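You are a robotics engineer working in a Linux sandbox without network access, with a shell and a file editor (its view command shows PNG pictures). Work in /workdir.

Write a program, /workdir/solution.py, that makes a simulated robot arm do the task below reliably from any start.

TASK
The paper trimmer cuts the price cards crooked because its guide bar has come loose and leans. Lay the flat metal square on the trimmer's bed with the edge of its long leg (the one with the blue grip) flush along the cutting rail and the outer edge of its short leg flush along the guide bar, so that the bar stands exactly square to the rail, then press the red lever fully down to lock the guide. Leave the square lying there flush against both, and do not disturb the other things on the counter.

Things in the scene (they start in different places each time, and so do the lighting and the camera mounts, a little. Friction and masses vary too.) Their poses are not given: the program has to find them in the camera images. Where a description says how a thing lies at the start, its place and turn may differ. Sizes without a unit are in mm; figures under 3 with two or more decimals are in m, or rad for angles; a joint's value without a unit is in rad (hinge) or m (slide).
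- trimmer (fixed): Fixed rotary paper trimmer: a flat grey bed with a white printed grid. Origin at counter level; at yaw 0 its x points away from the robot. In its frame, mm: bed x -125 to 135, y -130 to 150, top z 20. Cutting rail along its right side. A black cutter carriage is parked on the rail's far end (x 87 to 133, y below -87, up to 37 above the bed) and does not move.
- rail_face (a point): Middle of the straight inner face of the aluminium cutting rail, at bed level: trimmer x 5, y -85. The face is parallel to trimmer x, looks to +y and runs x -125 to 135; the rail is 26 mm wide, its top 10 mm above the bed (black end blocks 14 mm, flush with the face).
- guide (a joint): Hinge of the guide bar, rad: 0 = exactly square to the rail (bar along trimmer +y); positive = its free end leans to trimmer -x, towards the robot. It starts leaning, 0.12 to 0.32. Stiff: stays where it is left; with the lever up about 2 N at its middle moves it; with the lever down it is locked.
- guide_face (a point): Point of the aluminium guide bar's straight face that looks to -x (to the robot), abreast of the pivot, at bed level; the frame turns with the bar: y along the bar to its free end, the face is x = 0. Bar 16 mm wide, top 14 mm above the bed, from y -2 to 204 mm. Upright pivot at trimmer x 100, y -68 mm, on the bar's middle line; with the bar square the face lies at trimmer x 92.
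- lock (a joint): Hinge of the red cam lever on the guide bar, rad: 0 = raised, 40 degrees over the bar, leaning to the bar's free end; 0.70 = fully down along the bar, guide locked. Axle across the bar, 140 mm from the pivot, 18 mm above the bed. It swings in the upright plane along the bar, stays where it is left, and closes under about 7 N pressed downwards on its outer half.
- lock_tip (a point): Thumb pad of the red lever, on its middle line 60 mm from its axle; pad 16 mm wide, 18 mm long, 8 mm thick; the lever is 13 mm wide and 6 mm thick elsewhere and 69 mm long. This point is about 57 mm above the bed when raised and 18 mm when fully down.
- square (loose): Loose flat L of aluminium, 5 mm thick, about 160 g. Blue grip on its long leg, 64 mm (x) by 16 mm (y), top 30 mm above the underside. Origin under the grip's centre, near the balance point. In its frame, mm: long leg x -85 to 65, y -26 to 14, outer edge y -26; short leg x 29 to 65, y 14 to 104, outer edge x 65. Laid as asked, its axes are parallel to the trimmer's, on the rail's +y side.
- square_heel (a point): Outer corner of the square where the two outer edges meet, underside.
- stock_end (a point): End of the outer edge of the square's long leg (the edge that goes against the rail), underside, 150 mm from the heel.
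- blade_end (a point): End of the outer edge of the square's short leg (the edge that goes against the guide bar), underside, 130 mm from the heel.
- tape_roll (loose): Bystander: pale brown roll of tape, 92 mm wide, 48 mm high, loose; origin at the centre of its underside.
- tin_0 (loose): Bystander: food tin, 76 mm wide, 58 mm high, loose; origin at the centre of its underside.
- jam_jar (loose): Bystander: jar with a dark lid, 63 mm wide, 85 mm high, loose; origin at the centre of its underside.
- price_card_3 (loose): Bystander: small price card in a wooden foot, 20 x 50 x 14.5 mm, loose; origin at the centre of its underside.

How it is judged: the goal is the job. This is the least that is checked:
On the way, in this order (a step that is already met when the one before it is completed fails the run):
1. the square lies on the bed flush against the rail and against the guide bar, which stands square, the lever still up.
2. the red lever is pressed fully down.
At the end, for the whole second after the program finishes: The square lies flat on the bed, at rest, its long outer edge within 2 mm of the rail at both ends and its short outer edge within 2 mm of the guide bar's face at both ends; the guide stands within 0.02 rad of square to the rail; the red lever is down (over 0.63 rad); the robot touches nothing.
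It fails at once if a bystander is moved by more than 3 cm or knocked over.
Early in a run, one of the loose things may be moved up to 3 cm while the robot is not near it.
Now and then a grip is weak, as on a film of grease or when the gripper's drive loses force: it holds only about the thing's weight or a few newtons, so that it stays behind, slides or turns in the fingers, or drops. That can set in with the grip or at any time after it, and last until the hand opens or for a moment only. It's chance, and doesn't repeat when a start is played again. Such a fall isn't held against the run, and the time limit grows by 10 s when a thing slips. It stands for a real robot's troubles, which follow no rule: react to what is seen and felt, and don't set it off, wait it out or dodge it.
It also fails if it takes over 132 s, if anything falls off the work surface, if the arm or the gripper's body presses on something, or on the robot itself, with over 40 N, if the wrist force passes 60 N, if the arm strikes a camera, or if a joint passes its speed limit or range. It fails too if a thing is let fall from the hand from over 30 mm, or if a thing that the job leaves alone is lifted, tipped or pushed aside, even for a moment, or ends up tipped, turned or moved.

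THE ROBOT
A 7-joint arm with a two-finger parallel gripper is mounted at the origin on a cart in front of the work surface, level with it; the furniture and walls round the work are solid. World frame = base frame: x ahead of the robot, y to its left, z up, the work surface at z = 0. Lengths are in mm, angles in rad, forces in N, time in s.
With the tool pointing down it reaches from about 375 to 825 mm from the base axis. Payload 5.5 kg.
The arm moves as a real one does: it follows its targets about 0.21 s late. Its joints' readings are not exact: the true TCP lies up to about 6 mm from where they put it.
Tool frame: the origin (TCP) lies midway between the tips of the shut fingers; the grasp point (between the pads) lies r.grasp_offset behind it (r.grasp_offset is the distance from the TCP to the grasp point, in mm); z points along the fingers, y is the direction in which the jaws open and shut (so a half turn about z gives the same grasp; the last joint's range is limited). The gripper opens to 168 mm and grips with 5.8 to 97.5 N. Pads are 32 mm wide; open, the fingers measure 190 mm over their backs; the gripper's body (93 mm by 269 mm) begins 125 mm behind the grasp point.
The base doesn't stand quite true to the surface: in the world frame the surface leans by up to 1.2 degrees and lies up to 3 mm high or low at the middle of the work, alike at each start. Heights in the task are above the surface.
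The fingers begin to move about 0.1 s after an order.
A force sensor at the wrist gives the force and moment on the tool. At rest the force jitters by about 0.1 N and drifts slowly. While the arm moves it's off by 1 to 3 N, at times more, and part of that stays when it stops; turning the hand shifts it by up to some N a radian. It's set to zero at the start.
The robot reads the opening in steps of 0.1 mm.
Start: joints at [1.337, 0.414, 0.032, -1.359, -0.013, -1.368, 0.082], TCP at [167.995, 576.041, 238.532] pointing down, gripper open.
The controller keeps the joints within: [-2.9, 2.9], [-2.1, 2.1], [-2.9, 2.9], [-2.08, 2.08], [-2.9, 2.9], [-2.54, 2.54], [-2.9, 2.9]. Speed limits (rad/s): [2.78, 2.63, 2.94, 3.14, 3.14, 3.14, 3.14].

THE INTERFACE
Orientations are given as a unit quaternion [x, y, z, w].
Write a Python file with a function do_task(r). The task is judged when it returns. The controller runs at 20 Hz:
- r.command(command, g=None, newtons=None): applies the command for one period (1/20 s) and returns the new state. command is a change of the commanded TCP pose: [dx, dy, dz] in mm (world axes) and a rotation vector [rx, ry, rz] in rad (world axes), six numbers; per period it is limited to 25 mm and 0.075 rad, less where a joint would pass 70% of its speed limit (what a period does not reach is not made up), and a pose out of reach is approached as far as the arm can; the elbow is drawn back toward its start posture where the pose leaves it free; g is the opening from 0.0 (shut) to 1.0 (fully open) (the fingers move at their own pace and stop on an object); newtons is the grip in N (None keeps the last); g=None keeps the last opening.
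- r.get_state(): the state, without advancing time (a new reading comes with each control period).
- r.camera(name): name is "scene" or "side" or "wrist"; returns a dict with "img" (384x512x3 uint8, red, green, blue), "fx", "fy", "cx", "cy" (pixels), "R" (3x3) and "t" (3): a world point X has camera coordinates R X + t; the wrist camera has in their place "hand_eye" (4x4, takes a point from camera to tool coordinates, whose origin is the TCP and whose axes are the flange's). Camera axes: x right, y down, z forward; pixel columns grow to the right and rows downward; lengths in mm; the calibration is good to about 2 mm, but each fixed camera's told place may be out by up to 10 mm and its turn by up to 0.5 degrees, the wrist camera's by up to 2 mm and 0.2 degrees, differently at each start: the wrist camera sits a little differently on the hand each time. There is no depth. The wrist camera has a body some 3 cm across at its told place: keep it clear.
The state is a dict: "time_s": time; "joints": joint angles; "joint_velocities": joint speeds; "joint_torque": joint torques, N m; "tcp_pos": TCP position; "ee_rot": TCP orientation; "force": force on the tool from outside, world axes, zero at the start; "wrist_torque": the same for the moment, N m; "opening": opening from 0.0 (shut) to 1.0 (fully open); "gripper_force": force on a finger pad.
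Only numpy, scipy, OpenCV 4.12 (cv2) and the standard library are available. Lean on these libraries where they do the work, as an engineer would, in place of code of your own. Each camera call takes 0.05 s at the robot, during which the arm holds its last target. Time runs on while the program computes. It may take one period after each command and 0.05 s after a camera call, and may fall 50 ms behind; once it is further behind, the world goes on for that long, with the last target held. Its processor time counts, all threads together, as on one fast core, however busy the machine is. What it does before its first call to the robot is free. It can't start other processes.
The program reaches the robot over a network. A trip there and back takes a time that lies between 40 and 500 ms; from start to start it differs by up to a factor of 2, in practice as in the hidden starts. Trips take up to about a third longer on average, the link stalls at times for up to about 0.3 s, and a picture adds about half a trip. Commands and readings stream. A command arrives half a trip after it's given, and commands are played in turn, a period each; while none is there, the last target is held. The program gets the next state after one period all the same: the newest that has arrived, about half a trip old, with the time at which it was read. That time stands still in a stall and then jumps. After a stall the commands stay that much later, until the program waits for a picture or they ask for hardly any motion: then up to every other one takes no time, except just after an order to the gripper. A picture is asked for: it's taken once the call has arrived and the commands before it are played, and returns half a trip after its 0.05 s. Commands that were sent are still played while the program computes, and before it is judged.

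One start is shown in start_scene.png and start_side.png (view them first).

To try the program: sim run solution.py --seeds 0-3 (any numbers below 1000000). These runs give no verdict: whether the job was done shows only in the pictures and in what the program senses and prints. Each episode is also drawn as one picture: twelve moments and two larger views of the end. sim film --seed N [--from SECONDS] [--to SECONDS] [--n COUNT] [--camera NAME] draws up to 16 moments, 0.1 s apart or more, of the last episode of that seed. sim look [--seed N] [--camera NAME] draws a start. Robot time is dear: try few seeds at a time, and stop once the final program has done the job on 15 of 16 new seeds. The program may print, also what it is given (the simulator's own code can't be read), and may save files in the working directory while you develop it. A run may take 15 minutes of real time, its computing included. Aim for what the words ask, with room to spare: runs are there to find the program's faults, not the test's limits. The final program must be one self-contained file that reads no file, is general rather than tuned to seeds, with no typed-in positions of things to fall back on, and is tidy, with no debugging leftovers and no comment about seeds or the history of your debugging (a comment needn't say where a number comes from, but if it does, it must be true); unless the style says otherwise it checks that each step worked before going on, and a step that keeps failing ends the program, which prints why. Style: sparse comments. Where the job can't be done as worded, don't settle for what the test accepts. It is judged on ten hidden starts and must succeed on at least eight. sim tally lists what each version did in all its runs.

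View /workdir/start_scene.png

View /workdir/start_side.png

```bash
cd /workdir; ls -la; sim --help; sim run --help; sim look --help; sim film --help; nproc; python3 -c "import matplotlib; print(1)"
```

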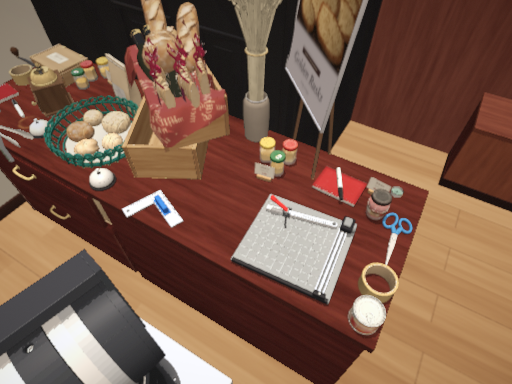

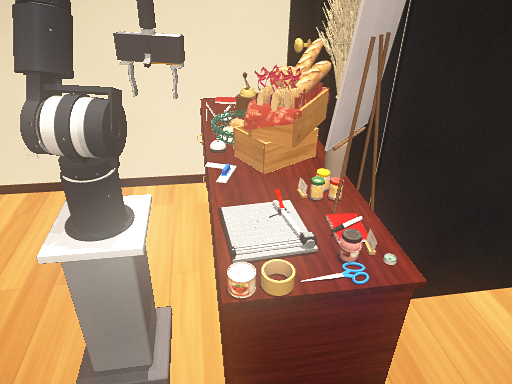

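```text
total 592
drwxr-xr-x  3 agent agent   4096 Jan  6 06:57 .
drwxr-xr-x 23 root  root    4096 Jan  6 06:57 ..
drwxr-xr-x  2 agent agent   4096 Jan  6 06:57 pics
-rw-r--r--  1 agent agent 280663 Jan  1  1970 start_scene.png
-rw-r--r--  1 agent agent 308189 Jan  1  1970 start_side.png
usage: sim [-h] {run,look,film,tally} ...

positional arguments:
  {run,look,film,tally}

options:
  -h, --help            show this help message and exit
usage: sim run [-h] [--seeds SEEDS] [--film] program

positional arguments:
  program

options:
  -h, --help     show this help message and exit
  --seeds SEEDS
  --film
usage: sim look [-h] [--seed SEED] [--camera CAMERA]

options:
  -h, --help       show this help message and exit
  --seed SEED
  --camera CAMERA
usage: sim film [-h] [--seed SEED] [--from START] [--to STOP] [--n N]
                [--camera CAMERA]

options:
  -h, --help       show this help message and exit
  --seed SEED
  --from START
  --to STOP
  --n N
  --camera CAMERA
4
Traceback (most recent call last):
  File "<string>", line 1, in <module>
    import matplotlib; print(1)
    ^^^^^^^^^^^^^^^^^
ModuleNotFoundError: No module named 'matplotlib'
```

```bash
cd /workdir; for s in 0 1 2 3 4 5; do sim look --seed $s; done; sim look --seed 0 --camera wrist; ls pics; python3 -c "import cv2,scipy,numpy;print(cv2.__version__,scipy.__version__,numpy.__version__)"
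```

```text
picture: /workdir/pics/look_1.png
picture: /workdir/pics/look_2.png
picture: /workdir/pics/look_3.png
picture: /workdir/pics/look_4.png
picture: /workdir/pics/look_5.png
picture: /workdir/pics/look_6.png
picture: /workdir/pics/look_7.png
look_1.png
look_2.png
look_3.png
look_4.png
look_5.png
look_6.png
look_7.png
4.12.0 1.16.1 2.3.5
```

```bash
cd /workdir; python3 -c "
import cv2,numpy as np
I=[cv2.imread(f'pics/look_{i}.png') for i in range(1,8)]
print([i.shape for i in I])
cv2.imwrite('m.png',np.vstack([np.hstack(I[0:2]),np.hstack(I[2:4]),np.hstack(I[4:6])]))"
```

View /workdir/m.png

View /workdir/pics/look_7.png

```text
[(384, 512, 3), (384, 512, 3), (384, 512, 3), (384, 512, 3), (384, 512, 3), (384, 512, 3), (384, 512, 3)]
```

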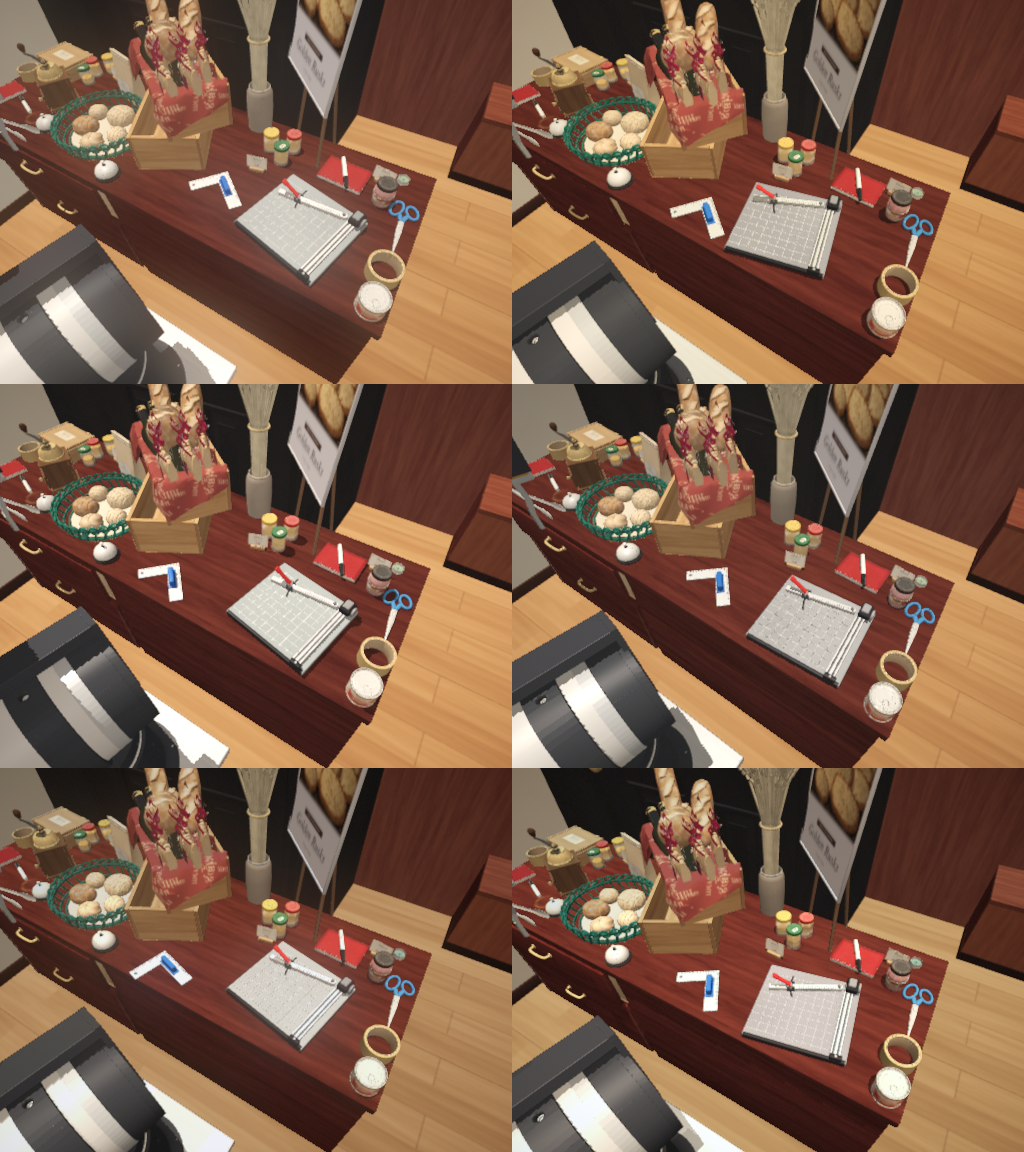

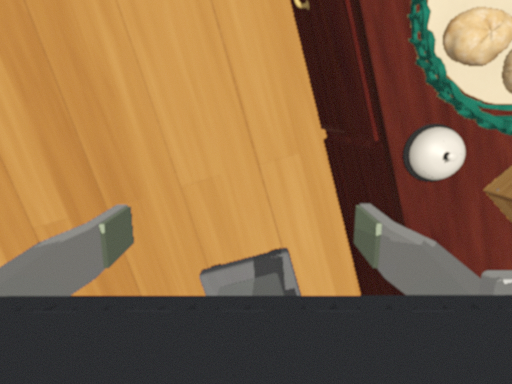

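```bash
cd /workdir; mkdir -p d; cat > p1.py <<'E'
import pickle, numpy as np, time
def do_task(r):
    np.set_printoptions(precision=3,suppress=True)
    s=r.get_state(); print(s, r.grasp_offset)
    D={}
    for n in ['scene','side','wrist']:
        c=r.camera(n); D[n]=c; print(n,{k:v for k,v in c.items() if k!='img'}, r.get_state()['time_s'])
    D['s']=s
    pickle.dump(D,open('/workdir/d/p1_%d.pkl'%(time.time()*1000%1e8),'wb'))
E
sim run p1.py --seeds 0-1; ls d
```

```text
seed 0: ran (3.71 s)
  peaks (forces smoothed over 0.04 s; joint_speed as a share of its limit): {'wrist_N': 0.05, 'joint_speed': 0.0}
  printed:
    {'time_s': 0.0, 'joints': array([ 1.336,  0.415,  0.032, -1.36 , -0.013, -1.368,  0.082]), 'joint_velocities': array([-0.001, -0.   , -0.001,  0.   ,  0.   ,  0.001,  0.   ]), 'joint_torque': array([ -0.04 , -68.942,  -3.404,  29.132,  -2.131,   0.046,   0.027]), 'tcp_pos': array([167.873, 575.771, 238.008]), 'ee_rot': array([ 0.8,  0.6, -0. ,  0. ]), 'force': array([0., 0., 0.]), 'wrist_torque': array([-0.003, -0.002, -0.004]), 'gripper_force': 0.0, 'opening': 1.0} 11.5
    scene {'fx': 338.4895828235745, 'fy': 338.4895828235745, 'cx': 259.25377098010216, 'cy': 195.94469966999435, 'R': array([[ 0.505, -0.863, -0.019],
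           [-0.672, -0.379, -0.636],
           [ 0.541,  0.334, -0.772]]), 't': array([-261.002,  411.92 ,  720.966])} 0.55
    side {'fx': 378.8042057058711, 'fy': 378.8042057058711, 'cx': 259.575844852039, 'cy': 184.49489193947596, 'R': array([[ 0.976, -0.216, -0.022],
           [-0.125, -0.478, -0.869],
           [ 0.177,  0.851, -0.494]]), 't': array([-528.54 ,  140.786, 1232.66 ])} 1.375
    wrist {'fx': 328.3845217396131, 'fy': 328.3845217396131, 'cx': 258.84361936778527, 'cy': 191.03914925844649, 'hand_eye': array([[   0.001,   -0.977,   -0.215,   76.063],
           [   1.   ,    0.001,   -0.001,   12.999],
           [   0.001,   -0.215,    0.977, -238.366],
           [   0.   ,    0.   ,    0.   ,    1.   ]])} 2.175
seed 1: ran (3.03 s)
  peaks (forces smoothed over 0.04 s; joint_speed as a share of its limit): {'wrist_N': 0.05, 'joint_speed': 0.0}
  printed:
    {'time_s': 0.0, 'joints': array([ 1.337,  0.415,  0.032, -1.36 , -0.013, -1.368,  0.081]), 'joint_velocities': array([-0.001, -0.   ,  0.001,  0.001,  0.   ,  0.   ,  0.   ]), 'joint_torque': array([ -0.036, -68.912,  -3.39 ,  29.167,  -2.104,   0.057,   0.027]), 'tcp_pos': array([167.874, 575.771, 238.007]), 'ee_rot': array([ 0.8,  0.6, -0. ,  0. ]), 'force': array([0., 0., 0.]), 'wrist_torque': array([ 0.004, -0.009,  0.003]), 'gripper_force': 0.0, 'opening': 1.0} 11.5
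    scene {'fx': 338.4895828235745, 'fy': 338.4895828235745, 'cx': 259.25377098010216, 'cy': 195.94469966999435, 'R': array([[ 0.521, -0.853,  0.002],
           [-0.649, -0.398, -0.649],
           [ 0.554,  0.337, -0.761]]), 't': array([-268.13 ,  434.751,  695.571])} 0.3833
    side {'fx': 378.8042057058711, 'fy': 378.8042057058711, 'cx': 259.575844852039, 'cy': 184.49489193947596, 'R': array([[ 0.98 , -0.201, -0.009],
           [-0.113, -0.512, -0.852],
           [ 0.166,  0.835, -0.524]]), 't': array([-538.101,  111.699, 1245.893])} 1.0
    wrist {'fx': 328.3845217396131, 'fy': 328.3845217396131, 'cx': 258.84361936778527, 'cy': 191.03914925844649, 'hand_eye': array([[   0.001,   -0.977,   -0.215,   76.063],
           [   1.   ,    0.001,   -0.001,   13.   ],
           [   0.001,   -0.215,    0.977, -238.363],
           [   0.   ,    0.   ,    0.   ,    1.   ]])} 1.5667
2 run
p1_18687154.pkl
p1_18687644.pkl
```

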